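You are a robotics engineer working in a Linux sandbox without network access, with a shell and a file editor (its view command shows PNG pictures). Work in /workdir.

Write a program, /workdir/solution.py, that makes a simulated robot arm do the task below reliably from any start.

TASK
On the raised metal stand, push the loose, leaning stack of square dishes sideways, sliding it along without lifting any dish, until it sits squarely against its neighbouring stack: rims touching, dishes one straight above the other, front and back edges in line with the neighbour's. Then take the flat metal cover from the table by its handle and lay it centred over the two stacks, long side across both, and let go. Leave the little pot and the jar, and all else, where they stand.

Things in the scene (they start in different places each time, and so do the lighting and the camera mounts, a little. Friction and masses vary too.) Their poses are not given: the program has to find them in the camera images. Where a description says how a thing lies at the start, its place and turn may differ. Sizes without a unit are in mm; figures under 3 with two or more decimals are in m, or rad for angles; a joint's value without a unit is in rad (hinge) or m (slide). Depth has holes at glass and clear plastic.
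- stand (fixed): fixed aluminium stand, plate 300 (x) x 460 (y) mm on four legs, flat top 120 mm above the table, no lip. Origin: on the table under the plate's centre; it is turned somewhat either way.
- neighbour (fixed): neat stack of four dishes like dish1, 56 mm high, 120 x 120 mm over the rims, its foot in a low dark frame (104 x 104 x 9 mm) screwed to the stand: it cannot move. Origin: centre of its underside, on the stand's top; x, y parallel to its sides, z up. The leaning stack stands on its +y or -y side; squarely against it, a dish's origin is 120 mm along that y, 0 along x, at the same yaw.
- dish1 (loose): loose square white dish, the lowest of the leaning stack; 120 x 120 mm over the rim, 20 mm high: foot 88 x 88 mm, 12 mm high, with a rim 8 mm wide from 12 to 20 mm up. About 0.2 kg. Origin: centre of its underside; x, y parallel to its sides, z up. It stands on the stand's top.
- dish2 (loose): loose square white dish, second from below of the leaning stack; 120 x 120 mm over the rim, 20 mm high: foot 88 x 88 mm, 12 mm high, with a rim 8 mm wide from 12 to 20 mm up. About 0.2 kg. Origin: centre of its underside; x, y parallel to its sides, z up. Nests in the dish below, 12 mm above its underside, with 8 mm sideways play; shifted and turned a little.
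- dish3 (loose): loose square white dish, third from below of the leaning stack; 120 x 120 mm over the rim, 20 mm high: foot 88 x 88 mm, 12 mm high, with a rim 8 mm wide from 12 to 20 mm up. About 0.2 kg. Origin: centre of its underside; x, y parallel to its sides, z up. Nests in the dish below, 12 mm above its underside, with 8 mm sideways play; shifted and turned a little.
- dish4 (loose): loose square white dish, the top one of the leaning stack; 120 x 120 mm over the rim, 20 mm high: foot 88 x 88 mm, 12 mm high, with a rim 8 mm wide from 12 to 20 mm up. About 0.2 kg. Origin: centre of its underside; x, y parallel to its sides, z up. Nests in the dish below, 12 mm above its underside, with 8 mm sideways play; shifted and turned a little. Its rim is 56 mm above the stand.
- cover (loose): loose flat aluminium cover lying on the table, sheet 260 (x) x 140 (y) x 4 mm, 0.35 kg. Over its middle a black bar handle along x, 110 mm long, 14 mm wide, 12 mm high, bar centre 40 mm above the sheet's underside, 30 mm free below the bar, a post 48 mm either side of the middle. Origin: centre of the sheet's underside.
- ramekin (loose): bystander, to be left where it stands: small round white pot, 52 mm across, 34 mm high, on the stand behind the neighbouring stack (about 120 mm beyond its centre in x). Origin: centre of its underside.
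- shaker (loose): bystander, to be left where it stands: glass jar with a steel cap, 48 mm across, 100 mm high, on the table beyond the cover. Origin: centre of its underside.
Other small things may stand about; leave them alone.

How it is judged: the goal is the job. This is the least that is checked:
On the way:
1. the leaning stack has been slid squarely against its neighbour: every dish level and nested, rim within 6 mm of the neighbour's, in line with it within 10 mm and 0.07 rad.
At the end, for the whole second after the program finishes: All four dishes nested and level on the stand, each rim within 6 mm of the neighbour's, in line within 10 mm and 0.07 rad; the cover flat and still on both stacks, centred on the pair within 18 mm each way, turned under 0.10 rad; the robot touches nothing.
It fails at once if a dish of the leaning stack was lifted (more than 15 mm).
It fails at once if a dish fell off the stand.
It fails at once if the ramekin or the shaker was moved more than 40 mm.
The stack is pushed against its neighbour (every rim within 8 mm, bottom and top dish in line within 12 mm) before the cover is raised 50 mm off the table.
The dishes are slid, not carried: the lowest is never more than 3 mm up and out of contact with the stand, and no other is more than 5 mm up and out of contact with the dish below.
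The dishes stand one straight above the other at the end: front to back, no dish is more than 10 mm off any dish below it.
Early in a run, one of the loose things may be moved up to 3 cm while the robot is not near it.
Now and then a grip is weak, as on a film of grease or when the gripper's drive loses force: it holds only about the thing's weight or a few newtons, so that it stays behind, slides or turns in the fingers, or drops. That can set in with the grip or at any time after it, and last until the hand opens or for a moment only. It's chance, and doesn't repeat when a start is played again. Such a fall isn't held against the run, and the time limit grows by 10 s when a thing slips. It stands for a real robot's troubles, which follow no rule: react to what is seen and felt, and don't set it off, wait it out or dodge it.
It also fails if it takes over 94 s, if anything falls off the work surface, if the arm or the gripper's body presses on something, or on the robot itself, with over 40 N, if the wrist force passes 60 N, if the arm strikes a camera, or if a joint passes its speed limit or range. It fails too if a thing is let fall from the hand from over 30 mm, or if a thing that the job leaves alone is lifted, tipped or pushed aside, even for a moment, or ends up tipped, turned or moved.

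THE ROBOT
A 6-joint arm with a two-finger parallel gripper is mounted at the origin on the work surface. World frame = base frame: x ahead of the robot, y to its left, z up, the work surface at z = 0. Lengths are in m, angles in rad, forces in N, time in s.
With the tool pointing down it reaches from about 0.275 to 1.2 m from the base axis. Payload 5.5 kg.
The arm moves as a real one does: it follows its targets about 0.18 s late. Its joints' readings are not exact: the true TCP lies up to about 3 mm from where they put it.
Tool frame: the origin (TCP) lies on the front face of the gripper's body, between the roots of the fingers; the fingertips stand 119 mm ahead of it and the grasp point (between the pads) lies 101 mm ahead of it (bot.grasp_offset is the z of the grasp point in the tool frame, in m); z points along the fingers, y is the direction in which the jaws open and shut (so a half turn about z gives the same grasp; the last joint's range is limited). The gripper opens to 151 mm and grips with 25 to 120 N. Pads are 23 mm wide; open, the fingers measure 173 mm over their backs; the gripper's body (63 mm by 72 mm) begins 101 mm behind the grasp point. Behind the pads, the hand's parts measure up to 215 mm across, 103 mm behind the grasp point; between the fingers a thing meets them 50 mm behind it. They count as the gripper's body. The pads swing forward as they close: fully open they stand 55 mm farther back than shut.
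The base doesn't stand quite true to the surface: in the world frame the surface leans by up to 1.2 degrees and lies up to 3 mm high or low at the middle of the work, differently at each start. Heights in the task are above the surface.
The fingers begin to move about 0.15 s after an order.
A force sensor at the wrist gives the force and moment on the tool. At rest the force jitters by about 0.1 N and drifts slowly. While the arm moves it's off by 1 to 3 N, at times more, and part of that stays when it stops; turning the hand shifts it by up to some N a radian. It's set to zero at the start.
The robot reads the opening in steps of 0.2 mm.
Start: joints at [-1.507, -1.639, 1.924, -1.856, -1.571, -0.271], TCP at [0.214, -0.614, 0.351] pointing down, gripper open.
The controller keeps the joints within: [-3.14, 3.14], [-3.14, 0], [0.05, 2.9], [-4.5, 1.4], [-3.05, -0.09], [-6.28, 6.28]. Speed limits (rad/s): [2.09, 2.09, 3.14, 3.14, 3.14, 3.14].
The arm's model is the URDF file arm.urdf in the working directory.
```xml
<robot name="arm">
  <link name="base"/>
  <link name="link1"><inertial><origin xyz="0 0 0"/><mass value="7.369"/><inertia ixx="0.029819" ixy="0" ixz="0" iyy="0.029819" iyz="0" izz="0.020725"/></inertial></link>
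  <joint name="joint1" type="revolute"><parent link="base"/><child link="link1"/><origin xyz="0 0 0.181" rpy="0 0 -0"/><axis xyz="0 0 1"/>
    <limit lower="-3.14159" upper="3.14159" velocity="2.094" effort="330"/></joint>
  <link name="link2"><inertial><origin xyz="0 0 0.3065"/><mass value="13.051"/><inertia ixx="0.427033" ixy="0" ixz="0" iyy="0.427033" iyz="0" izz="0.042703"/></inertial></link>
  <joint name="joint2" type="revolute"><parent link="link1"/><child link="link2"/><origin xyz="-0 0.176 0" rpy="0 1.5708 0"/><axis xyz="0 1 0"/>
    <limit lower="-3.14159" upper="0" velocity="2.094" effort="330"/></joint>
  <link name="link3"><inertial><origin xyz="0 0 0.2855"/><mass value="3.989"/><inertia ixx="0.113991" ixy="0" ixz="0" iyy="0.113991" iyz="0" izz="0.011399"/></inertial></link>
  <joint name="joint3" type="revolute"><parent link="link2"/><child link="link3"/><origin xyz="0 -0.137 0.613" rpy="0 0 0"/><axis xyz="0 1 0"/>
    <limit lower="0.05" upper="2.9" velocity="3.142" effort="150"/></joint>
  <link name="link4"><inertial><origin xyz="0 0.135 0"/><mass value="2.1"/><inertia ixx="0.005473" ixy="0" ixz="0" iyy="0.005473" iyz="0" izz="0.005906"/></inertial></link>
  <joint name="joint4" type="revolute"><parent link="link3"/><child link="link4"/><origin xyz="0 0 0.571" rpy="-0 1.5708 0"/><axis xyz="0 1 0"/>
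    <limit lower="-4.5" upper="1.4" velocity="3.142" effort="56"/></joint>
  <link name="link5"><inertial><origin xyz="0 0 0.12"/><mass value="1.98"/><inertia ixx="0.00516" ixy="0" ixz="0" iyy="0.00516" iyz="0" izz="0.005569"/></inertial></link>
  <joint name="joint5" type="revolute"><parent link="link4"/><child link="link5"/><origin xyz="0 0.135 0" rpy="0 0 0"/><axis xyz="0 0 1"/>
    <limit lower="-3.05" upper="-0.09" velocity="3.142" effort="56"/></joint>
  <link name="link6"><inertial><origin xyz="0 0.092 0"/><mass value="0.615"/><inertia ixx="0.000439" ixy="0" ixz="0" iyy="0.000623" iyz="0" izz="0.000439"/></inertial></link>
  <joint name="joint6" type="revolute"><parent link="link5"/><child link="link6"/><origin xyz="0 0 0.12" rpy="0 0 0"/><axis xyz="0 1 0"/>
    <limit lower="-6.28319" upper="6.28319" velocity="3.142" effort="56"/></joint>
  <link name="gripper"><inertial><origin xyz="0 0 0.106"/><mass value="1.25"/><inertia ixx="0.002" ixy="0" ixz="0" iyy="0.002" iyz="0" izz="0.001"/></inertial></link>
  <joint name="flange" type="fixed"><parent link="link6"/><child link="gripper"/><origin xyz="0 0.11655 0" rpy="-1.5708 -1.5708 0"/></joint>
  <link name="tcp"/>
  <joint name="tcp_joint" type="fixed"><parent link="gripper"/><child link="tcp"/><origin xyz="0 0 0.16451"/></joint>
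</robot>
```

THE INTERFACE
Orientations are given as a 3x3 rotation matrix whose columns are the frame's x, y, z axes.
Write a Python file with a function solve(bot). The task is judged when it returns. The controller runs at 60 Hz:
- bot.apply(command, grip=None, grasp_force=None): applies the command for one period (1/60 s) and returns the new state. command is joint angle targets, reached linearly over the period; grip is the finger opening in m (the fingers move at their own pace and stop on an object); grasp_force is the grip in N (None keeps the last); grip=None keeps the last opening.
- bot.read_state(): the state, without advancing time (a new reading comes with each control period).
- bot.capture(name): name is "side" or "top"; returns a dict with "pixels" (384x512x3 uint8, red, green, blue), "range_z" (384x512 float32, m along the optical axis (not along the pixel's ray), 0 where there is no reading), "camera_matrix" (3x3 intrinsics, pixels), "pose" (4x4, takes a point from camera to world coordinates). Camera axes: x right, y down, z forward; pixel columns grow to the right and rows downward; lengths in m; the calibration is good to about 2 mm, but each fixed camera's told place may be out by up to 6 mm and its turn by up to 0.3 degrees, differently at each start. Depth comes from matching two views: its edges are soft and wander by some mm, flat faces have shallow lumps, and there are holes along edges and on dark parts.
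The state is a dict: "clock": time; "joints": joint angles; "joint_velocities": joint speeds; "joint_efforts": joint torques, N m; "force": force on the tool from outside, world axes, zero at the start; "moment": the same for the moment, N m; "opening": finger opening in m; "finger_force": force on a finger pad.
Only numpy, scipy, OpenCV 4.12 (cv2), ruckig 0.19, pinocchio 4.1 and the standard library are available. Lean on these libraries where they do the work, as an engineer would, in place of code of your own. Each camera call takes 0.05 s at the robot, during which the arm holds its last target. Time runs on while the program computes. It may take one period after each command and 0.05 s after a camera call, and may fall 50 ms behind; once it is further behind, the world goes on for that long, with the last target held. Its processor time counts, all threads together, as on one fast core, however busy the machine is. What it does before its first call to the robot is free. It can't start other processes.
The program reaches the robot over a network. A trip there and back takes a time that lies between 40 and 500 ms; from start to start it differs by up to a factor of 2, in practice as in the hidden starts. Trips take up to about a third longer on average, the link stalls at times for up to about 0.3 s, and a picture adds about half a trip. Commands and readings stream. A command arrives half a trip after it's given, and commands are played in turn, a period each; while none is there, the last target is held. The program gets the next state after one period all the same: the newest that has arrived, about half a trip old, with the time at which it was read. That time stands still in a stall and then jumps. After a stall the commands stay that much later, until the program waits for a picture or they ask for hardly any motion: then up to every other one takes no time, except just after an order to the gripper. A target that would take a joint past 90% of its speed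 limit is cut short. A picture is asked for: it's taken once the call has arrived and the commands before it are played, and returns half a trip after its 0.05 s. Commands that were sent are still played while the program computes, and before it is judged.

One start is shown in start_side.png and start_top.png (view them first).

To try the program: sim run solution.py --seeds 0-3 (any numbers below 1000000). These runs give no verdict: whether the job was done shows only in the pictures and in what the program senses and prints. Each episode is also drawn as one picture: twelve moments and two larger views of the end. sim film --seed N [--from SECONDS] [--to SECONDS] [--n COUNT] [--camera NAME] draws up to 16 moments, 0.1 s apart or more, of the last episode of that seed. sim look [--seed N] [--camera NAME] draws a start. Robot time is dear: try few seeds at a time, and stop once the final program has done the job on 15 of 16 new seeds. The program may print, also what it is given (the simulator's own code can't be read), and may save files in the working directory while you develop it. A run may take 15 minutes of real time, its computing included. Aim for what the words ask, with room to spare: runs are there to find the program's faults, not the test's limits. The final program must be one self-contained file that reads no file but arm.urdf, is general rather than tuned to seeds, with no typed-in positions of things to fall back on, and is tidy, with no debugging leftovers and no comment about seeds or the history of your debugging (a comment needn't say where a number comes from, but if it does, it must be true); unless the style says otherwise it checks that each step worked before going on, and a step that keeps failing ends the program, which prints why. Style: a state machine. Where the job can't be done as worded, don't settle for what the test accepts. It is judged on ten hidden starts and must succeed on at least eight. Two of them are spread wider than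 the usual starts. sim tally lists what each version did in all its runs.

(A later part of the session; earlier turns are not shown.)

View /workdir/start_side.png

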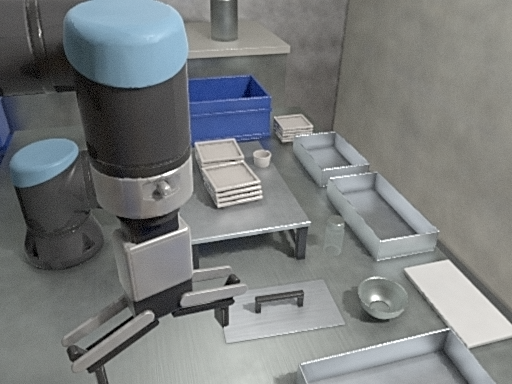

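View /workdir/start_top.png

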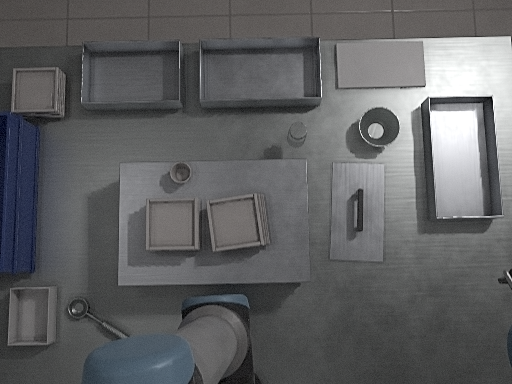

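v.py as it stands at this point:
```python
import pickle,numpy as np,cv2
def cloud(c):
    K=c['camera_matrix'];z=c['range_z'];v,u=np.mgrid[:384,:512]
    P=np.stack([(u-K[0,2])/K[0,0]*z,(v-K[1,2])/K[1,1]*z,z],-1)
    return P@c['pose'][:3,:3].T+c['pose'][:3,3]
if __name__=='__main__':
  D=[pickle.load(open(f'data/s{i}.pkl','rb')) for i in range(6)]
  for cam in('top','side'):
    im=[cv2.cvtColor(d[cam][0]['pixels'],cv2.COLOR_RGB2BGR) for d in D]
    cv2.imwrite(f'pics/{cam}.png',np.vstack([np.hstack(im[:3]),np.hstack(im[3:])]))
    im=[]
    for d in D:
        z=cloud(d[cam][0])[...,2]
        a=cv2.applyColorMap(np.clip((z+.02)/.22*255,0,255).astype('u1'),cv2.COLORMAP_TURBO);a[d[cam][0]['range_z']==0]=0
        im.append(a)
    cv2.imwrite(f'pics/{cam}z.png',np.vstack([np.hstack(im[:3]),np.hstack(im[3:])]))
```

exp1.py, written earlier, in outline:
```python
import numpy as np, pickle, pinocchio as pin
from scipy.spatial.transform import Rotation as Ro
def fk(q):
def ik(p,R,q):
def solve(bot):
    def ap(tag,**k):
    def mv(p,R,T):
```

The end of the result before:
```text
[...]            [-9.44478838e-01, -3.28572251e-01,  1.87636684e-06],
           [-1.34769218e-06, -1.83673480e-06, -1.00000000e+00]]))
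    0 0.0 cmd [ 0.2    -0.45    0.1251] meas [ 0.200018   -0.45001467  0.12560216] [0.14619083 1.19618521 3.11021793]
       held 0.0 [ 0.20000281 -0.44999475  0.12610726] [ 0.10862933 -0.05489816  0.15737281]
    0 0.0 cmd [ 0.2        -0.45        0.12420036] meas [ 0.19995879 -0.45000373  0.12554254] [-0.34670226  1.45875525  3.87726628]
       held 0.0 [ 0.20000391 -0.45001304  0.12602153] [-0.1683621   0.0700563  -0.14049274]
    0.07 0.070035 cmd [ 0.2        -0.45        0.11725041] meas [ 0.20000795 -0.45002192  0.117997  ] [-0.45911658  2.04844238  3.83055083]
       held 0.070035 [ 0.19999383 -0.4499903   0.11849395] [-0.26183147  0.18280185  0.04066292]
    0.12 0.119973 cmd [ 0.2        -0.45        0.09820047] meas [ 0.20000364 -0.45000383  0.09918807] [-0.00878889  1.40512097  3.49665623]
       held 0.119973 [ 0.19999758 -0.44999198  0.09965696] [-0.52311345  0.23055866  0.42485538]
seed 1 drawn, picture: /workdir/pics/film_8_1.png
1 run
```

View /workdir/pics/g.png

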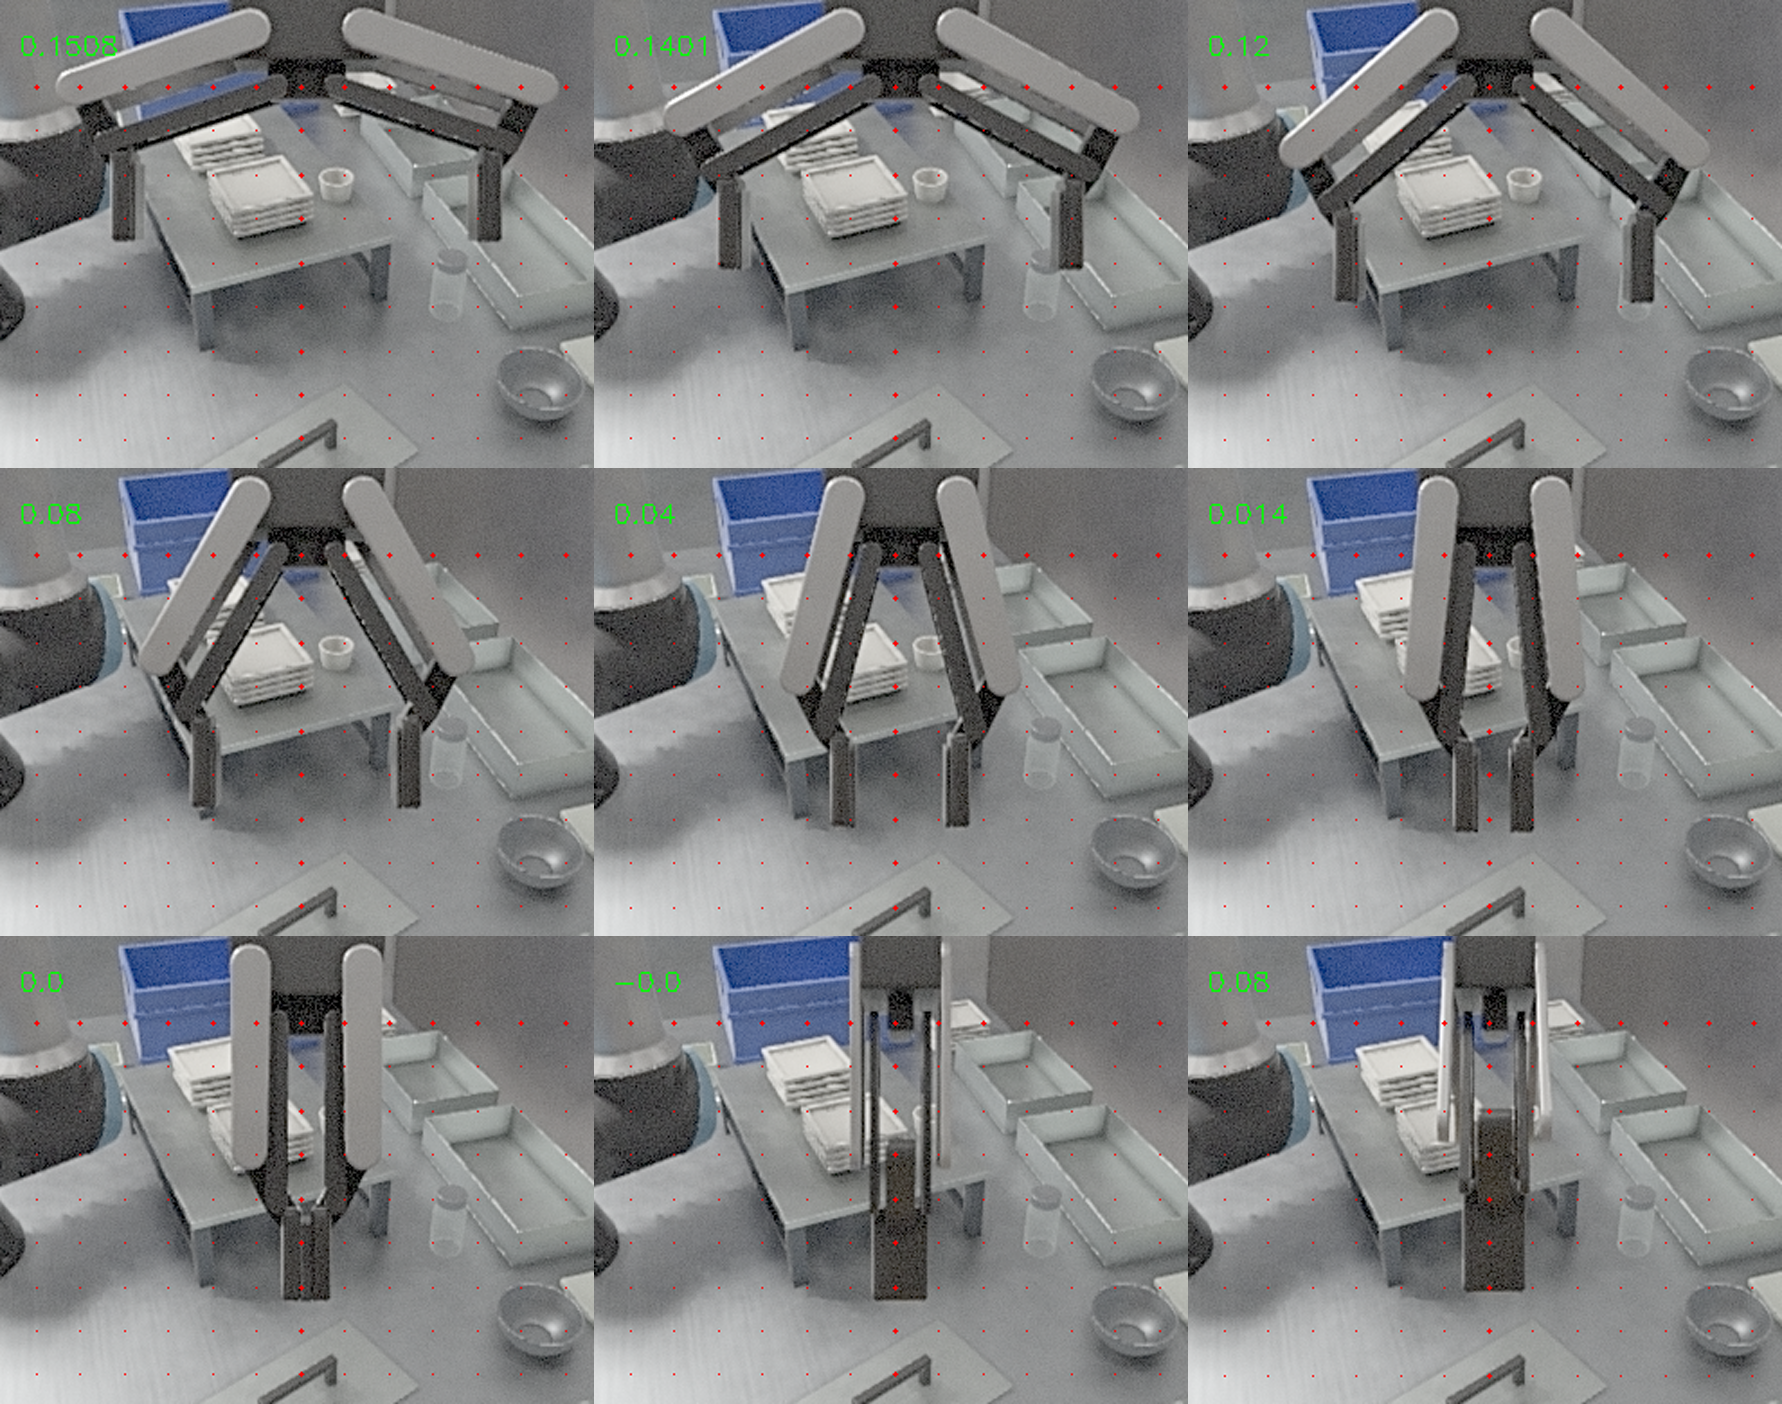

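```bash
cd /workdir; cat > v4.py <<'E'
from v import *
from exp1 import fk
o=pickle.load(open('data/exp1.pkl','rb'));L=o['log']
for tag in('t0_0.002','t0_0.004','t0.07_0.003','t0.12_0.003'):
    l=[x for x in L if x[0]==tag][-44:-18]
    print(tag)
    for _,s,q in l[::2]:print('  %.3f cmd %.2f meas %.2f'%(s['clock'],fk(q)[0][2]*1e3,fk(s['joints'])[0][2]*1e3),s['force'].round(1),s['opening'])
for tag in('g0.14','g0.12','g0.08'):
    print(tag,[round(s['opening']*1e3,1) for t,s,q in L if t==tag][:45])
l=[x for x in L if x[0] in('mv','w')][:150]
for _,s,q in l[::6]:print('%.3f'%s['clock'],(fk(q)[0]*1e3).round(1),(fk(s['joints'])[0]*1e3).round(1),s['force'].round(1))
ims=[]
for k in(0,2,7,8):
    s,c=o['im'][k]
    im=(255*(c['pixels'][...,::-1]/255.)**.6).astype('u1')
    x0,y0=[(110,110),0,(140,140),0,0,0,0,(215,150),(215,150)][k]
    ims.append(cv2.resize(im[y0:y0+130,x0:x0+80],None,fx=6,fy=6,interpolation=cv2.INTER_CUBIC))
cv2.imwrite('pics/g.png',np.hstack(ims))
E
python3 v4.py
```

View /workdir/pics/g.png

```text
t0_0.002
  21.592 cmd 125.20 meas 125.66 [-0.2 -0.2  0.4] -0.0
  21.625 cmd 125.13 meas 125.61 [-0.6 -0.   1.4] 0.0
  21.650 cmd 126.10 meas 125.58 [-0.8  1.2  3.4] 0.0
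  21.683 cmd 126.10 meas 125.53 [-0.9  2.5  6.2] 0.0
  21.725 cmd 126.10 meas 125.50 [-1.5  3.8  9.2] 0.0
  21.758 cmd 126.10 meas 125.55 [-1.3  4.4  9.4] 0.0
  21.783 cmd 126.10 meas 125.55 [-0.7  2.5  5. ] 0.0
  21.825 cmd 126.10 meas 125.64 [-0.4  0.2  0.8] 0.0
  21.858 cmd 126.10 meas 125.74 [-0.5  0.1  0.6] 0.0
  21.883 cmd 126.10 meas 125.80 [-0.4 -0.1  0.3] 0.0
  21.925 cmd 126.10 meas 125.87 [-0.6 -0.4  0.1] 0.0
  21.958 cmd 126.10 meas 125.96 [-0.6 -0.3  0.2] 0.0
  21.992 cmd 126.10 meas 126.00 [-0.6 -0.3  0.3] 0.0
t0_0.004
  27.142 cmd 124.40 meas 125.70 [-0.5 -0.3  0.1] -0.0
  27.175 cmd 124.27 meas 125.61 [-0.5  0.1  1.8] 0.0
  27.200 cmd 126.04 meas 125.55 [-0.9  1.9  5.4] 0.0
  27.233 cmd 126.04 meas 125.53 [-1.2  4.4 10.4] 0.0
  27.267 cmd 126.04 meas 125.46 [-2.   7.3 15.4] 0.0
  27.308 cmd 126.04 meas 125.39 [-2.4 10.7 22.1] 0.0
  27.333 cmd 126.04 meas 125.37 [-2.8 13.  26.5] 0.0
  27.367 cmd 126.04 meas 125.35 [-3.3 16.2 32.2] 0.0
  27.408 cmd 126.04 meas 125.30 [-3.8 19.9 38.9] 0.0
  27.442 cmd 126.04 meas 125.40 [-2.9 14.6 27.1] 0.0
  27.475 cmd 126.04 meas 125.48 [-1.8  8.1 14.7] 0.0
  27.508 cmd 126.04 meas 125.56 [-0.9  3.9  6.8] 0.0
  27.542 cmd 126.04 meas 125.62 [-0.4  1.5  1.9] 0.0
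t0.07_0.003
  33.492 cmd 117.40 meas 118.12 [-0.9 -0.2  0.3] 0.070035
  33.525 cmd 117.30 meas 118.02 [-1.   0.5  1.9] 0.070035
  33.550 cmd 118.50 meas 117.98 [-0.7  2.2  5.1] 0.070035
  33.592 cmd 118.50 meas 117.92 [-0.8  4.7 10.4] 0.070035
  33.625 cmd 118.50 meas 117.85 [-0.8  6.7 14.5] 0.070035
  33.650 cmd 118.50 meas 117.88 [-0.7  7.6 16.1] 0.070035
  33.683 cmd 118.50 meas 117.93 [-0.4  4.5  9.4] 0.070035
  33.725 cmd 118.50 meas 118.03 [-0.5  1.1  2.4] 0.070035
  33.758 cmd 118.50 meas 118.09 [-0.8 -0.1  0. ] 0.070035
  33.783 cmd 118.50 meas 118.16 [-0.6 -0.3  0.3] 0.070035
  33.817 cmd 118.50 meas 118.24 [-0.6 -0.1  0.2] 0.070035
  33.858 cmd 118.50 meas 118.32 [-0.7  0.   0.2] 0.070035
  33.883 cmd 118.50 meas 118.35 [-1.1 -0.4  0. ] 0.070035
t0.12_0.003
  40.858 cmd 98.35 meas 99.30 [-0.6 -0.1  0.5] 0.119973
  40.892 cmd 98.25 meas 99.23 [-0.4  0.4  1.3] 0.119973
  40.925 cmd 99.69 meas 99.14 [-0.1  2.4  5.9] 0.119973
  40.958 cmd 99.69 meas 99.12 [0.2 4.5 9.9] 0.119973
  40.992 cmd 99.69 meas 99.05 [ 0.7  6.6 13.9] 0.119973
  41.025 cmd 99.69 meas 99.01 [ 0.9  8.7 17.8] 0.119973
  41.058 cmd 99.69 meas 98.97 [ 1.1 11.  21.8] 0.119973
  41.083 cmd 99.69 meas 98.96 [ 1.4 12.2 24.9] 0.119973
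  41.125 cmd 99.69 meas 99.03 [ 1.4  9.5 18.5] 0.119973
  41.150 cmd 99.69 meas 99.07 [ 0.4  5.7 11. ] 0.119973
  41.192 cmd 99.69 meas 99.22 [-0.1  1.6  2.7] 0.119973
  41.225 cmd 99.69 meas 99.25 [-0.4 -0.2  0.4] 0.119973
  41.250 cmd 99.69 meas 99.33 [-0.3  0.1  0.6] 0.119973
g0.14 [150.8, 150.8, 150.8, 150.8, 150.8, 150.8, 150.8, 150.8, 150.8, 150.8, 150.8, 150.8, 150.2, 148.8, 147.2, 145.6, 144.5, 141.9, 141.1, 140.3, 140.1, 140.1, 140.1, 140.1, 140.1, 140.1, 140.1, 140.1, 140.1, 140.1, 140.1, 140.1, 140.1, 140.1, 140.1, 140.1, 140.1, 140.1, 140.1, 140.1, 140.1, 140.1, 140.1, 140.1, 140.1]
g0.12 [140.1, 140.1, 140.1, 140.1, 140.1, 140.1, 140.1, 140.1, 140.1, 140.1, 140.1, 140.1, 139.5, 138.4, 136.4, 133.0, 130.5, 128.1, 125.5, 124.0, 120.8, 120.2, 120.2, 120.0, 120.0, 120.0, 120.0, 120.0, 120.0, 120.0, 120.0, 120.0, 120.0, 120.0, 120.0, 120.0, 120.0, 120.0, 120.0, 120.0, 120.0, 120.0, 120.0, 120.0, 120.0]
g0.08 [120.0, 120.0, 120.0, 120.0, 120.0, 120.0, 120.0, 120.0, 120.0, 120.0, 120.0, 120.0, 119.4, 117.3, 114.9, 112.5, 109.8, 107.0, 105.8, 103.1, 99.1, 96.4, 93.8, 91.1, 89.7, 87.1, 83.0, 81.0, 80.4, 80.2, 80.0, 80.0, 80.0, 80.0, 80.0, 80.0, 80.0, 80.0, 80.0, 80.0, 80.0, 80.0, 80.0, 80.0, 80.0]
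0.117 [ 213.6 -613.9  350.7] [ 213.6 -614.   350.7] [ 0.2 -0.  -0.1]
0.225 [ 213.8 -614.   351.2] [ 213.5 -613.9  350.7] [-0.1 -0.1 -0.2]
0.325 [ 214.9 -614.6  353.6] [ 213.6 -613.9  350.8] [ 0.   0.2 -0. ]
0.417 [ 217.4 -615.7  358.9] [ 213.9 -614.1  351.3] [-0.1  0.6 -0.3]
0.525 [ 221.6 -617.7  367.9] [ 215.  -614.6  353.7] [-0.2  0.6 -0.3]
0.625 [ 227.6 -620.5  380.6] [ 217.3 -615.7  358.5] [-0.1  0.7 -0.6]
0.725 [ 235.4 -624.1  397.1] [ 220.9 -617.4  366.1] [-0.6  0.1 -2.1]
0.825 [ 244.6 -628.5  416.7] [ 226.1 -620.   377.3] [-0.6  0.2 -0.9]
0.925 [ 255.1 -633.4  439. ] [ 233.1 -623.4  392.2] [-1.2  0.4 -1.3]
1.017 [ 266.3 -638.7  463. ] [ 240.9 -627.1  408.7] [-0.3 -0.3  0.2]
1.125 [ 278.  -644.1  487.9] [ 251.5 -632.2  431.3] [-0.8  0.3 -0.5]
1.225 [ 289.6 -649.5  512.5] [ 262.2 -637.4  454.2] [-1.3  0.5  0.2]
1.325 [ 300.7 -654.7  536.1] [ 273.5 -642.8  478.3] [-0.1  0.8  0.9]
1.425 [ 310.7 -659.5  557.6] [ 284.9 -648.1  502.6] [1.3 1.4 0. ]
1.525 [ 319.5 -663.6  576.2] [ 295.9 -653.3  526.2] [-0.2  0.7  1.1]
1.625 [ 326.7 -666.9  591.5] [ 305.8 -657.7  547.3] [-0.9  1.4  0.6]
1.725 [ 332.1 -669.4  603. ] [ 314.1 -661.5  564.9] [-1.2  0.6  0.7]
1.825 [ 335.7 -671.1  610.7] [ 321.7 -664.9  580.9] [-0.1  1.5  2.1]
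1.917 [ 337.7 -672.1  614.9] [ 327.4 -667.5  593.2] [-0.3  0.9  1.8]
2.017 [ 338.4 -672.4  616.5] [ 332.3 -669.7  603.5] [-0.6  1.1  0.9]
2.125 [ 338.5 -672.5  616.7] [ 335.7 -671.2  610.7] [-0.6  1.3  1.3]
2.225 [ 338.5 -672.5  616.7] [ 337.4 -672.   614.2] [0.4 1.4 1.2]
2.325 [ 338.5 -672.5  616.7] [ 338.1 -672.3  615.8] [-0.7  1.   0.9]
2.425 [ 338.5 -672.5  616.7] [ 338.4 -672.4  616.3] [-0.6  1.1  0.5]
2.525 [ 338.5 -672.5  616.7] [ 338.5 -672.4  616.6] [-0.8  1.3  0.6]
```

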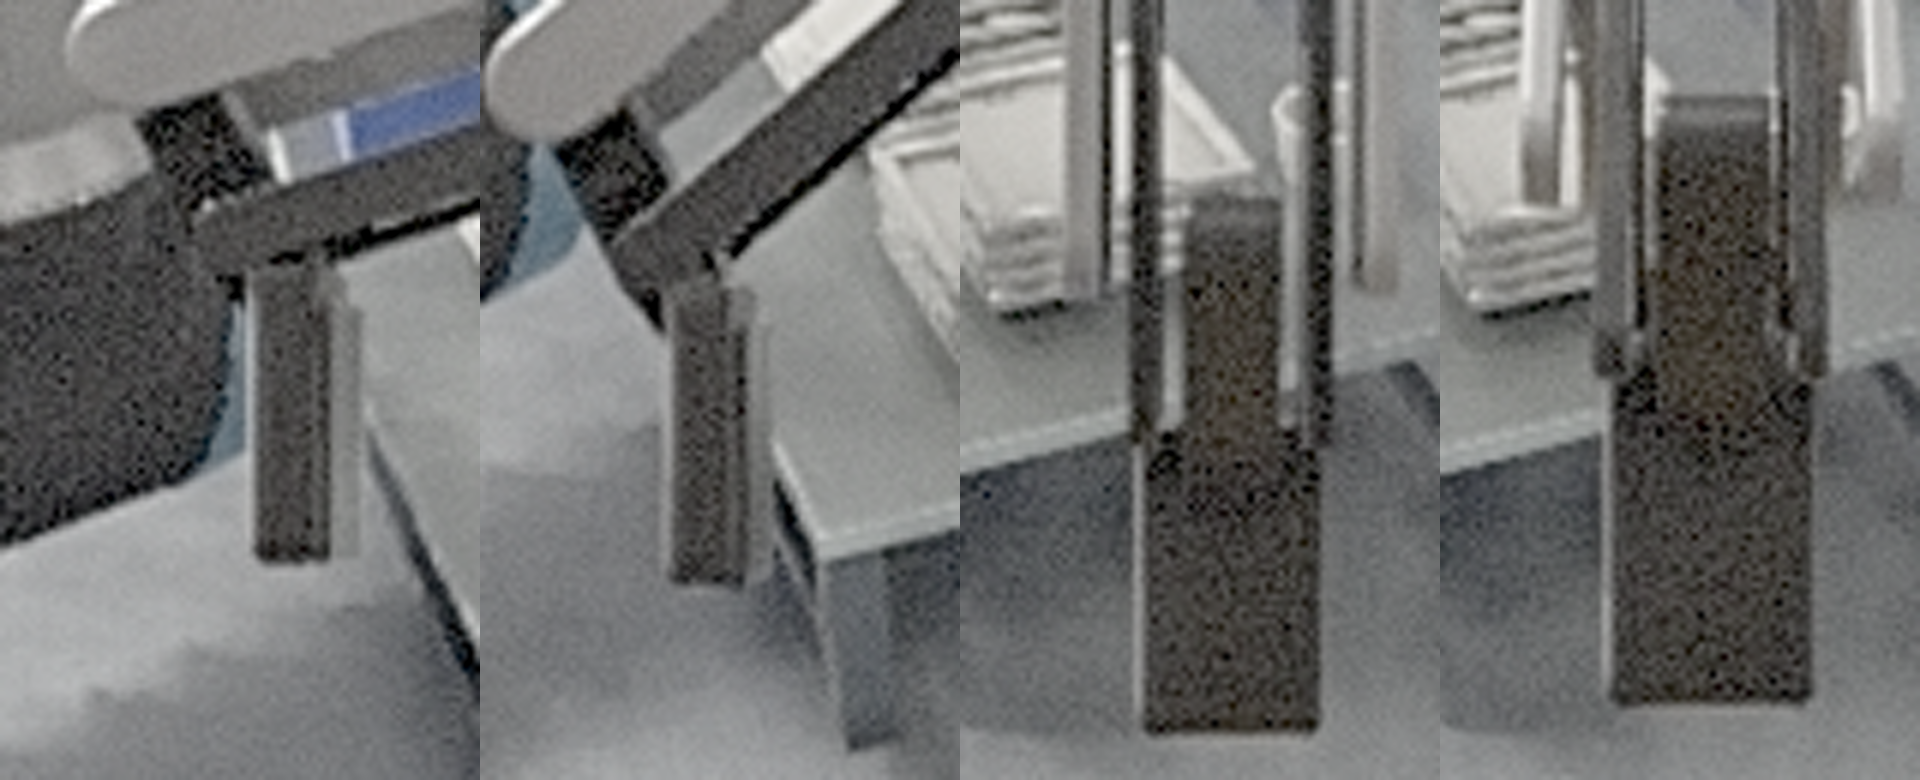

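```bash
cd /workdir; cat > part1.py <<'E'
"""Slide a leaning stack of dishes against its neighbour, then lay the cover on both.

Poses are kept in the table frame: z is the height above the work surface as the top
camera sees it. Touching the fixed stack ties that frame to the arm.
"""
from dataclasses import dataclass

import cv2
import numpy as np
import pinocchio as pin
import ruckig
from scipy.spatial.transform import Rotation

cv2.setNumThreads(1)

DT = 1 / 60
X, Y, Z = np.eye(3)

# The things (m).
STAND_HEIGHT = 0.120
DISH = 0.120
RIM = 0.008
STACK_HEIGHT = 0.056
COVER_SIZE = (0.260, 0.140)
COVER_THICKNESS = 0.004
BAR_SIZE = (0.110, 0.014)
BAR_TOP = 0.046

# The gripper (m).
FINGER_REACH = 0.119
FINGER_LINK = 0.0765
FINGER_THICKNESS = 0.011
PAD_WIDTH = 0.023


class StepFailed(Exception):
    """A step did not do what it should; the message says why."""


def turn(yaw):
    return Rotation.from_rotvec(yaw * Z).as_matrix()


def wrap(angle, period):
    return (angle + period / 2) % period - period / 2


@dataclass
class Pose:
    p: np.ndarray
    R: np.ndarray

    @property
    def yaw(self):
        return np.arctan2(self.R[1, 0], self.R[0, 0])

    def at(self, x, y, z):
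        """A point of this frame, in the parent frame."""
        return self.p + self.R @ np.array([x, y, z])

    def local(self, points):
        """Points of the parent frame, in this frame."""
        return (points - self.p) @ self.R


# ---------------------------------------------------------------- seeing

def point_cloud(shot):
    """World points of a picture's pixels, NaN where there is no depth."""
    K, depth = shot["camera_matrix"], shot["range_z"]
    v, u = np.indices(depth.shape)
    depth = np.where(depth > 0, depth, np.nan)
    rays = np.stack([(u - K[0, 2]) / K[0, 0], (v - K[1, 2]) / K[1, 1], np.ones(u.shape)], -1)
    return (rays * depth[..., None]) @ shot["pose"][:3, :3].T + shot["pose"][:3, 3]


def fit_plane(points, bands):
    """Plane through the bulk of the points, as a frame near the vertical, and their misfits."""
    A = np.c_[points[:, :2], np.ones(len(points))]
    misfit = points[:, 2] - np.median(points[:, 2])
    for band in bands:
        keep = np.abs(misfit) < max(band, np.percentile(np.abs(misfit), 25))
        a, b, c = np.linalg.lstsq(A[keep], points[keep, 2], rcond=None)[0]
        misfit = points[:, 2] - A @ (a, b, c)
    lean = Rotation.align_vectors([[-a, -b, 1]], [Z])[0]
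    return Pose(c * Z, lean.as_matrix()), misfit


def find_table(shot):
    points = point_cloud(shot)[::3, ::3].reshape(-1, 3)
    points = points[np.abs(points[:, 2]) < 0.04]
    if len(points) < 1000:
        raise StepFailed("the table is not in view")
    return fit_plane(points, (0.02, 0.01, 0.006, 0.005, 0.005))[0]


def blobs(mask, min_area):
    """Masks of the connected parts of a mask, largest first."""
    count, labels, stats, _ = cv2.connectedComponentsWithStats(mask.astype(np.uint8))
    areas = stats[:, cv2.CC_STAT_AREA]
    return [labels == i for i in sorted(range(1, count), key=lambda i: -areas[i])
            if areas[i] >= min_area]


def bounding_box(points):
    """Centre, length, width and direction of the length of the least box round the points."""
    centre, (a, b), degrees = cv2.minAreaRect((points[:, :2] * 1000).astype(np.float32))
    angle = np.radians(degrees if a >= b else degrees + 90)
    return np.array(centre) / 1000, max(a, b) / 1000, min(a, b) / 1000, angle


def outline(half_x, half_y, inset, count=14):
    """Points along the four sides of a rectangle, set in by `inset`: (4, count, 2)."""
    t, one = np.linspace(-0.8, 0.8, count), np.ones(count)
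    sides = [np.c_[s * (half_x - inset) * one, t * half_y] for s in (1, -1)]
    sides += [np.c_[t * half_x, s * (half_y - inset) * one] for s in (1, -1)]
    return np.array(sides)


class View:
    """One picture, in the table frame."""

    def __init__(self, shot, table):
        self.K = shot["camera_matrix"]
        self.camera = Pose(table.local(shot["pose"][:3, 3]), table.R.T @ shot["pose"][:3, :3])
        self.points = table.local(point_cloud(shot))
        self.height = self.points[..., 2]
        self.grey = cv2.cvtColor(shot["pixels"], cv2.COLOR_RGB2GRAY)
        self.shade = np.log(self.grey.astype(np.float32) + 10)

    def shade_at(self, points):
        pixels = self.camera.local(points.reshape(len(points), -1, 3)) @ self.K.T
        uv = (pixels[..., :2] / pixels[..., 2:]).astype(np.float32)
        values = cv2.remap(self.shade, uv, None, cv2.INTER_LINEAR, borderMode=cv2.BORDER_REPLICATE)
        return values.reshape(points.shape[:-1])

    def on_plane(self, mask, plane):
        """Where the rays of the masked pixels meet the xy plane of a frame, in that frame."""
        v, u = np.nonzero(mask)
        rays = np.c_[u, v, np.ones(len(u))] @ np.linalg.inv(self.K).T @ self.camera.R.T @ plane.R
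        eye = plane.local(self.camera.p)
        return eye - rays * (eye[2] / rays[:, 2:])

    def match(self, pose, pattern, score, grids):
        """Shift and turn a flat pattern in its plane to where its shades score best.

        Each grid is (shift range, shift step, turn range, turn step).
        """
        flat = np.c_[pattern.reshape(-1, 2), np.zeros(pattern.size // 2)]
        for reach, step, swing, tick in grids:
            line = np.arange(-reach, reach + step / 2, step)
            shifts = np.array([(x, y, 0) for x in line for y in line]) @ pose.R.T + pose.p
            trials = []
            for angle in np.arange(-swing, swing + tick / 2, tick):
                R = pose.R @ turn(angle)
                shades = self.shade_at(shifts[:, None] + flat @ R.T)
                scores = score(shades.reshape((-1,) + pattern.shape[:-1]))
                trials.append((scores.max(), Pose(shifts[scores.argmax()], R)))
            quality, pose = max(trials, key=lambda trial: trial[0])
        return pose, quality


def find_stand(view):
    """Frame on the stand's top, y along its length."""
    level = (np.abs(view.height - STAND_HEIGHT) < 0.012).astype(np.uint8)
    level = cv2.morphologyEx(level, cv2.MORPH_CLOSE, np.ones((3, 3), np.uint8))
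    level = cv2.morphologyEx(level, cv2.MORPH_OPEN, np.ones((9, 9), np.uint8))
    parts = blobs(level, 5000)
    if not parts:
        raise StepFailed("the stand is not in view")
    points = view.points[parts[0] & (np.abs(view.height - STAND_HEIGHT) < 0.012)]
    centre, _, _, angle = bounding_box(points)
    return Pose(np.r_[centre, np.median(points[:, 2])], turn(wrap(angle - np.pi / 2, np.pi)))


def fit_top_dish(view, guess, swing):
    """Pose of a stack's top rim, which shows as a light band with an edge on either side."""
    insets = (-0.002, 0.002, RIM - 0.002, RIM + 0.002)
    pattern = np.array([outline(DISH / 2, DISH / 2, inset) for inset in insets])

    def score(shades):
        outside, rim_outer, rim_inner, inside = shades.mean(-1).transpose(1, 0, 2)
        inner_edge = np.tanh((rim_inner - inside) / 0.25)
        outer_edge = np.tanh(np.abs(rim_outer - outside) / 0.25)
        return (inner_edge + 0.5 * outer_edge).mean(-1)

    return view.match(guess, pattern, score,
                      [(0.009, 0.0015, swing, 0.025), (0.0016, 0.0004, 0.02, 0.004)])


def find_stacks(view, stand):
    """Poses of the two top rims, in the order of the stand's y."""
    local = stand.local(view.points)
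    high = ((np.abs(local[..., 0]) < 0.17) & (np.abs(local[..., 1]) < 0.24)
            & (np.abs(local[..., 2] - STACK_HEIGHT) < 0.017))
    solid = cv2.morphologyEx(high.astype(np.uint8), cv2.MORPH_CLOSE, np.ones((3, 3), np.uint8))
    solid = cv2.morphologyEx(solid, cv2.MORPH_OPEN, np.ones((21, 21), np.uint8))
    points = local[high & (solid > 0)]
    if len(points) < 3500:
        raise StepFailed("the two stacks are not in view")
    middle = np.percentile(points[:, 1], (2, 98)).mean()
    rims = []
    for half in (points[:, 1] < middle, points[:, 1] >= middle):
        x, y = points[half, :2].mean(0)
        rim, quality = fit_top_dish(view, Pose(stand.at(x, y, STACK_HEIGHT), stand.R), 0.4)
        if quality < 0.3:
            raise StepFailed("a stack's top rim cannot be made out")
        rims.append(rim)
    return rims


def pot_evidence(view, rim):
    """How many points stand at the little pot's place behind a stack."""
    x, y, z = rim.local(view.points).reshape(-1, 3).T
    return np.count_nonzero((np.hypot(x - 0.125, y) < 0.055) & (x > 0.078)
                            & (np.abs(z + STACK_HEIGHT - 0.025) < 0.015))


def stack_extent(view, rim, frame):
    """Least and greatest x and y, in `frame`, of the stack under a top rim."""
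    x, y, z = np.moveaxis(rim.local(view.points), -1, 0)
    near = (np.maximum(np.abs(x), np.abs(y)) < DISH / 2 + 3 * RIM + 0.005)
    raised = (near & (z > 0.011 - STACK_HEIGHT) & (z < 0.02)).astype(np.uint8)
    solid = cv2.morphologyEx(raised, cv2.MORPH_CLOSE, np.ones((3, 3), np.uint8))
    solid = cv2.morphologyEx(solid, cv2.MORPH_OPEN, np.ones((7, 7), np.uint8))
    points = frame.local(view.points[(solid & raised) > 0])[:, :2]
    return points.min(0), points.max(0)


def fit_cover(view, bar_mask):
    """Pose of the sheet's top under a dark blob and the fit's quality, if it is the handle."""
    bar_points = view.points[bar_mask & np.isfinite(view.height)]
    if len(bar_points) < 20:
        return None
    level = Pose(np.median(bar_points[:, 2]) * Z, np.eye(3))
    centre, length, width, angle = bounding_box(view.on_plane(bar_mask, level))
    if not (0.08 < length < 0.14 and 0.008 < width < 0.04):
        return None
    rough = Pose(np.r_[centre, 0], turn(angle))
    x, y, _ = np.abs(rough.local(view.points[::2, ::2]).reshape(-1, 3).T)
    around = (x < 0.105) & (y < 0.05) & ((x > 0.075) | (y > 0.028))
    points = view.points[::2, ::2].reshape(-1, 3)[around]
    if len(points) < 150:
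        return None
    sheet, misfit = fit_plane(points, (0.1, 0.02, 0.008))
    if np.percentile(np.abs(misfit), 80) > 0.007 or np.median(sheet.local(bar_points)[:, 2]) < 0.012:
        return None
    if sheet.R[2, 2] > np.cos(0.06):
        sheet = Pose(np.median(points[:, 2]) * Z, np.eye(3))

    bar_plane = Pose(sheet.at(0, 0, BAR_TOP - COVER_THICKNESS - 0.006), sheet.R)
    centre, _, _, angle = bounding_box(view.on_plane(bar_mask, bar_plane))
    guess = Pose(sheet.at(*centre, 0), sheet.R @ turn(angle))
    halves = np.array(COVER_SIZE) / 2
    pattern = np.array([outline(*halves, inset, 20) for inset in (-0.002, 0.002)])

    def score(shades):
        return np.tanh(np.abs(shades[:, 0] - shades[:, 1]) / 0.15).mean((1, 2))

    return view.match(guess, pattern, score,
                      [(0.012, 0.0015, 0.1, 0.0125), (0.0015, 0.0005, 0.01, 0.0025)])


def find_cover(view):
    """Pose of the middle of the sheet's top, x along the handle."""
    background = cv2.morphologyEx(cv2.medianBlur(view.grey, 3), cv2.MORPH_CLOSE,
                                  np.ones((17, 17), np.uint8))
    fits = []
    for darkness in (0.5, 0.65, 0.38):
        dark = (view.grey < darkness * background) & ~(view.height > 0.3)
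        dark = cv2.morphologyEx(dark.astype(np.uint8), cv2.MORPH_OPEN, np.ones((3, 3), np.uint8))
        fits += filter(None, (fit_cover(view, blob) for blob in blobs(dark, 120)))
        cover, quality = max(fits, key=lambda fit: fit[1], default=(None, 0))
        if quality > 0.3:
            return cover
    raise StepFailed("the cover is not in view")
E
cat > t1.py <<'E'
import sys,pickle,time
from part1 import *
import part1
def draw(im,view,pose,hx,hy,col,k):
    P=np.array([pose.at(a*hx,b*hy,0) for a,b in((1,1),(1,-1),(-1,-1),(-1,1))]);u=view.camera.local(P)@view.K.T
    cv2.polylines(im,[np.round(((u[:,:2]/u[:,2:]+.5)*k-.5)*16).astype(np.int32)],True,col,1,cv2.LINE_AA,4)
if __name__=='__main__':
  ims=[]
  for i in range(6):
    d=pickle.load(open(f'data/s{i}.pkl','rb'))
    for sh in d['top']:
        t=time.process_time();tb=find_table(sh);v=View(sh,tb);st=find_stand(v);t1=time.process_time();r=find_stacks(v,st);t2=time.process_time();c=find_cover(v);t3=time.process_time()
        print(i,tb.R[:2,2].round(4),st.p.round(4),round(st.yaw,3),[((x.p[:2]*1e3).round(1),round(float(x.yaw),3),round(float(fit_top_dish(v,x,0)[1]),2),pot_evidence(v,x)) for x in r],(c.p*1e3).round(1),round(c.yaw,3),np.round([t1-t,t2-t1,t3-t2],2))
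    print('   ',[np.round(np.array(stack_extent(v,x,x))*1e3).tolist() for x in r])
    k=3;im=cv2.resize(sh['pixels'][...,::-1],None,fx=k,fy=k,interpolation=cv2.INTER_CUBIC)
    for x in r:draw(im,v,x,.06,.06,(0,0,255),k)
    draw(im,v,c,.13,.07,(0,255,0),k)
    ims.append(im[130*k:320*k,60*k:430*k])
  cv2.imwrite('pics/z.png',np.vstack([np.hstack(ims[i:i+2]) for i in(0,2,4)]))
E
python3 t1.py
```

View /workdir/pics/z.png

```text
0 [-0.0005 -0.0104] [0.4656 0.0054 0.1192] -0.117 [(array([448.2, -59.4]), -0.117, 1.24, np.int64(244)), (array([466.1, 112.9]), -0.238, 1.2, np.int64(0))] [ 401.6 -396.4    2.3] 0.199 [0.04 0.1  0.07]
0 [ 0.   -0.01] [0.4651 0.0054 0.1194] -0.112 [(array([448.4, -59.6]), -0.116, 1.24, np.int64(215)), (array([465.7, 112.5]), -0.241, 1.21, np.int64(0))] [ 401.6 -396.4    1.9] 0.196 [0.02 0.1  0.07]
0 [ 0.0001 -0.0102] [0.4647 0.0028 0.1195] -0.11 [(array([448.1, -59.5]), -0.118, 1.23, np.int64(229)), (array([465.6, 112.8]), -0.239, 1.2, np.int64(0))] [ 401.6 -396.2    2.9] 0.196 [0.01 0.1  0.04]
    [[[-66.0, -69.0], [73.0, 70.0]], [[-63.0, -78.0], [75.0, 77.0]]]
1 [ 0.0139 -0.0034] [0.4464 0.0741 0.1201] 0.108 [(array([447., -31.]), 0.112, 1.19, np.int64(145)), (array([421.7, 178. ]), 0.137, 1.22, np.int64(1))] [ 376.1 -384.2    4. ] 0.368 [0.02 0.1  0.04]
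1 [ 0.0148 -0.0032] [0.4455 0.0726 0.1201] 0.108 [(array([447. , -30.9]), 0.112, 1.19, np.int64(199)), (array([421.4, 177.9]), 0.137, 1.22, np.int64(1))] [ 376.2 -384.3    3.9] 0.368 [0.02 0.1  0.04]
1 [ 0.0143 -0.0035] [0.4457 0.0737 0.1197] 0.109 [(array([447.4, -30.8]), 0.117, 1.19, np.int64(169)), (array([421.6, 178.3]), 0.138, 1.21, np.int64(0))] [ 376.1 -384.     4.4] 0.37 [0.02 0.1  0.04]
    [[[-66.0, -68.0], [74.0, 70.0]], [[-63.0, -77.0], [73.0, 77.0]]]
2 [-0.0069 -0.016 ] [0.4998 0.2133 0.1191] -0.101 [(array([472.8, 136.7]), -0.105, 1.16, np.int64(259)), (array([504.1, 319.5]), -0.18, 1.1, np.int64(0))] [ 404.1 -226.8    2.9] 1.037 [0.03 0.1  0.04]
2 [-0.0067 -0.0153] [0.4999 0.2128 0.1192] -0.096 [(array([473.1, 136.8]), -0.112, 1.16, np.int64(228)), (array([504. , 319.1]), -0.183, 1.09, np.int64(2))] [ 403.8 -226.7    3.4] 1.037 [0.02 0.1  0.04]
2 [-0.007  -0.0154] [0.5009 0.2138 0.1193] -0.105 [(array([472.8, 136.6]), -0.109, 1.15, np.int64(270)), (array([504.2, 319.4]), -0.18, 1.1, np.int64(0))] [ 404.  -226.9    2.7] 1.037 [0.02 0.1  0.04]
    [[[-67.0, -66.0], [74.0, 77.0]], [[-64.0, -75.0], [74.0, 85.0]]]
3 [-0.0209 -0.0017] [0.4733 0.1349 0.1196] 0.036 [(array([472.9,  31.5]), 0.023, 1.12, np.int64(213)), (array([461.7, 239. ]), 0.003, 1.17, np.int64(1))] [ 506.8 -377.9    2. ] 2.562 [0.03 0.1  0.03]
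3 [-0.0218 -0.0016] [0.4722 0.135  0.1194] 0.029 [(array([473. ,  31.1]), 0.021, 1.12, np.int64(170)), (array([461.8, 239. ]), 0.004, 1.17, np.int64(0))] [ 506.6 -377.7    1.5] 2.563 [0.02 0.1  0.04]
3 [-0.0215 -0.0016] [0.4725 0.134  0.1196] 0.03 [(array([473. ,  31.1]), 0.022, 1.12, np.int64(154)), (array([461.8, 239. ]), 0.005, 1.17, np.int64(1))] [ 506.7 -377.7    2.6] 2.565 [0.02 0.1  0.04]
    [[[-64.0, -64.0], [74.0, 72.0]], [[-66.0, -77.0], [72.0, 81.0]]]
4 [0.0101 0.0026] [0.5236 0.0858 0.1183] -0.113 [(array([514.5,   3.7]), -0.105, 1.02, np.int64(185)), (array([526.9, 192.8]), -0.067, 1.2, np.int64(0))] [ 350.3 -355.2    2.9] 2.32 [0.02 0.1  0.03]
4 [0.0092 0.0025] [0.5243 0.0849 0.1183] -0.104 [(array([514.8,   3.9]), -0.104, 1.03, np.int64(145)), (array([527.2, 192.6]), -0.062, 1.2, np.int64(0))] [ 350.2 -355.2    3. ] 2.32 [0.02 0.1  0.04]
4 [0.0102 0.0022] [0.5239 0.0866 0.1188] -0.098 [(array([514.5,   3.9]), -0.098, 1.03, np.int64(229)), (array([527.1, 192.5]), -0.065, 1.2, np.int64(0))] [ 350.2 -355.4    2.5] 2.32 [0.02 0.1  0.04]
    [[[-61.0, -66.0], [73.0, 71.0]], [[-71.0, -77.0], [75.0, 79.0]]]
5 [-0.0034 -0.0172] [0.4789 0.211  0.1191] -0.063 [(array([449.7, 168.7]), -0.109, 1.21, np.int64(0)), (array([470. , 304.3]), -0.055, 1.06, np.int64(230))] [ 532.6 -357.6    3.1] 1.021 [0.02 0.1  0.1 ]
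5 [-0.0033 -0.0171] [0.4781 0.2134 0.1192] -0.065 [(array([449.6, 168.5]), -0.107, 1.22, np.int64(0)), (array([470.3, 304.3]), -0.053, 1.07, np.int64(172))] [ 532.9 -357.2    4. ] 1.021 [0.02 0.1  0.07]
5 [-0.0026 -0.0179] [0.4792 0.2124 0.119 ] -0.059 [(array([449.4, 168.9]), -0.109, 1.21, np.int64(0)), (array([470.1, 304.4]), -0.055, 1.06, np.int64(272))] [ 532.6 -357.6    3.8] 1.021 [0.02 0.1  0.07]
    [[[-62.0, -76.0], [73.0, 89.0]], [[-66.0, -89.0], [73.0, 82.0]]]
```

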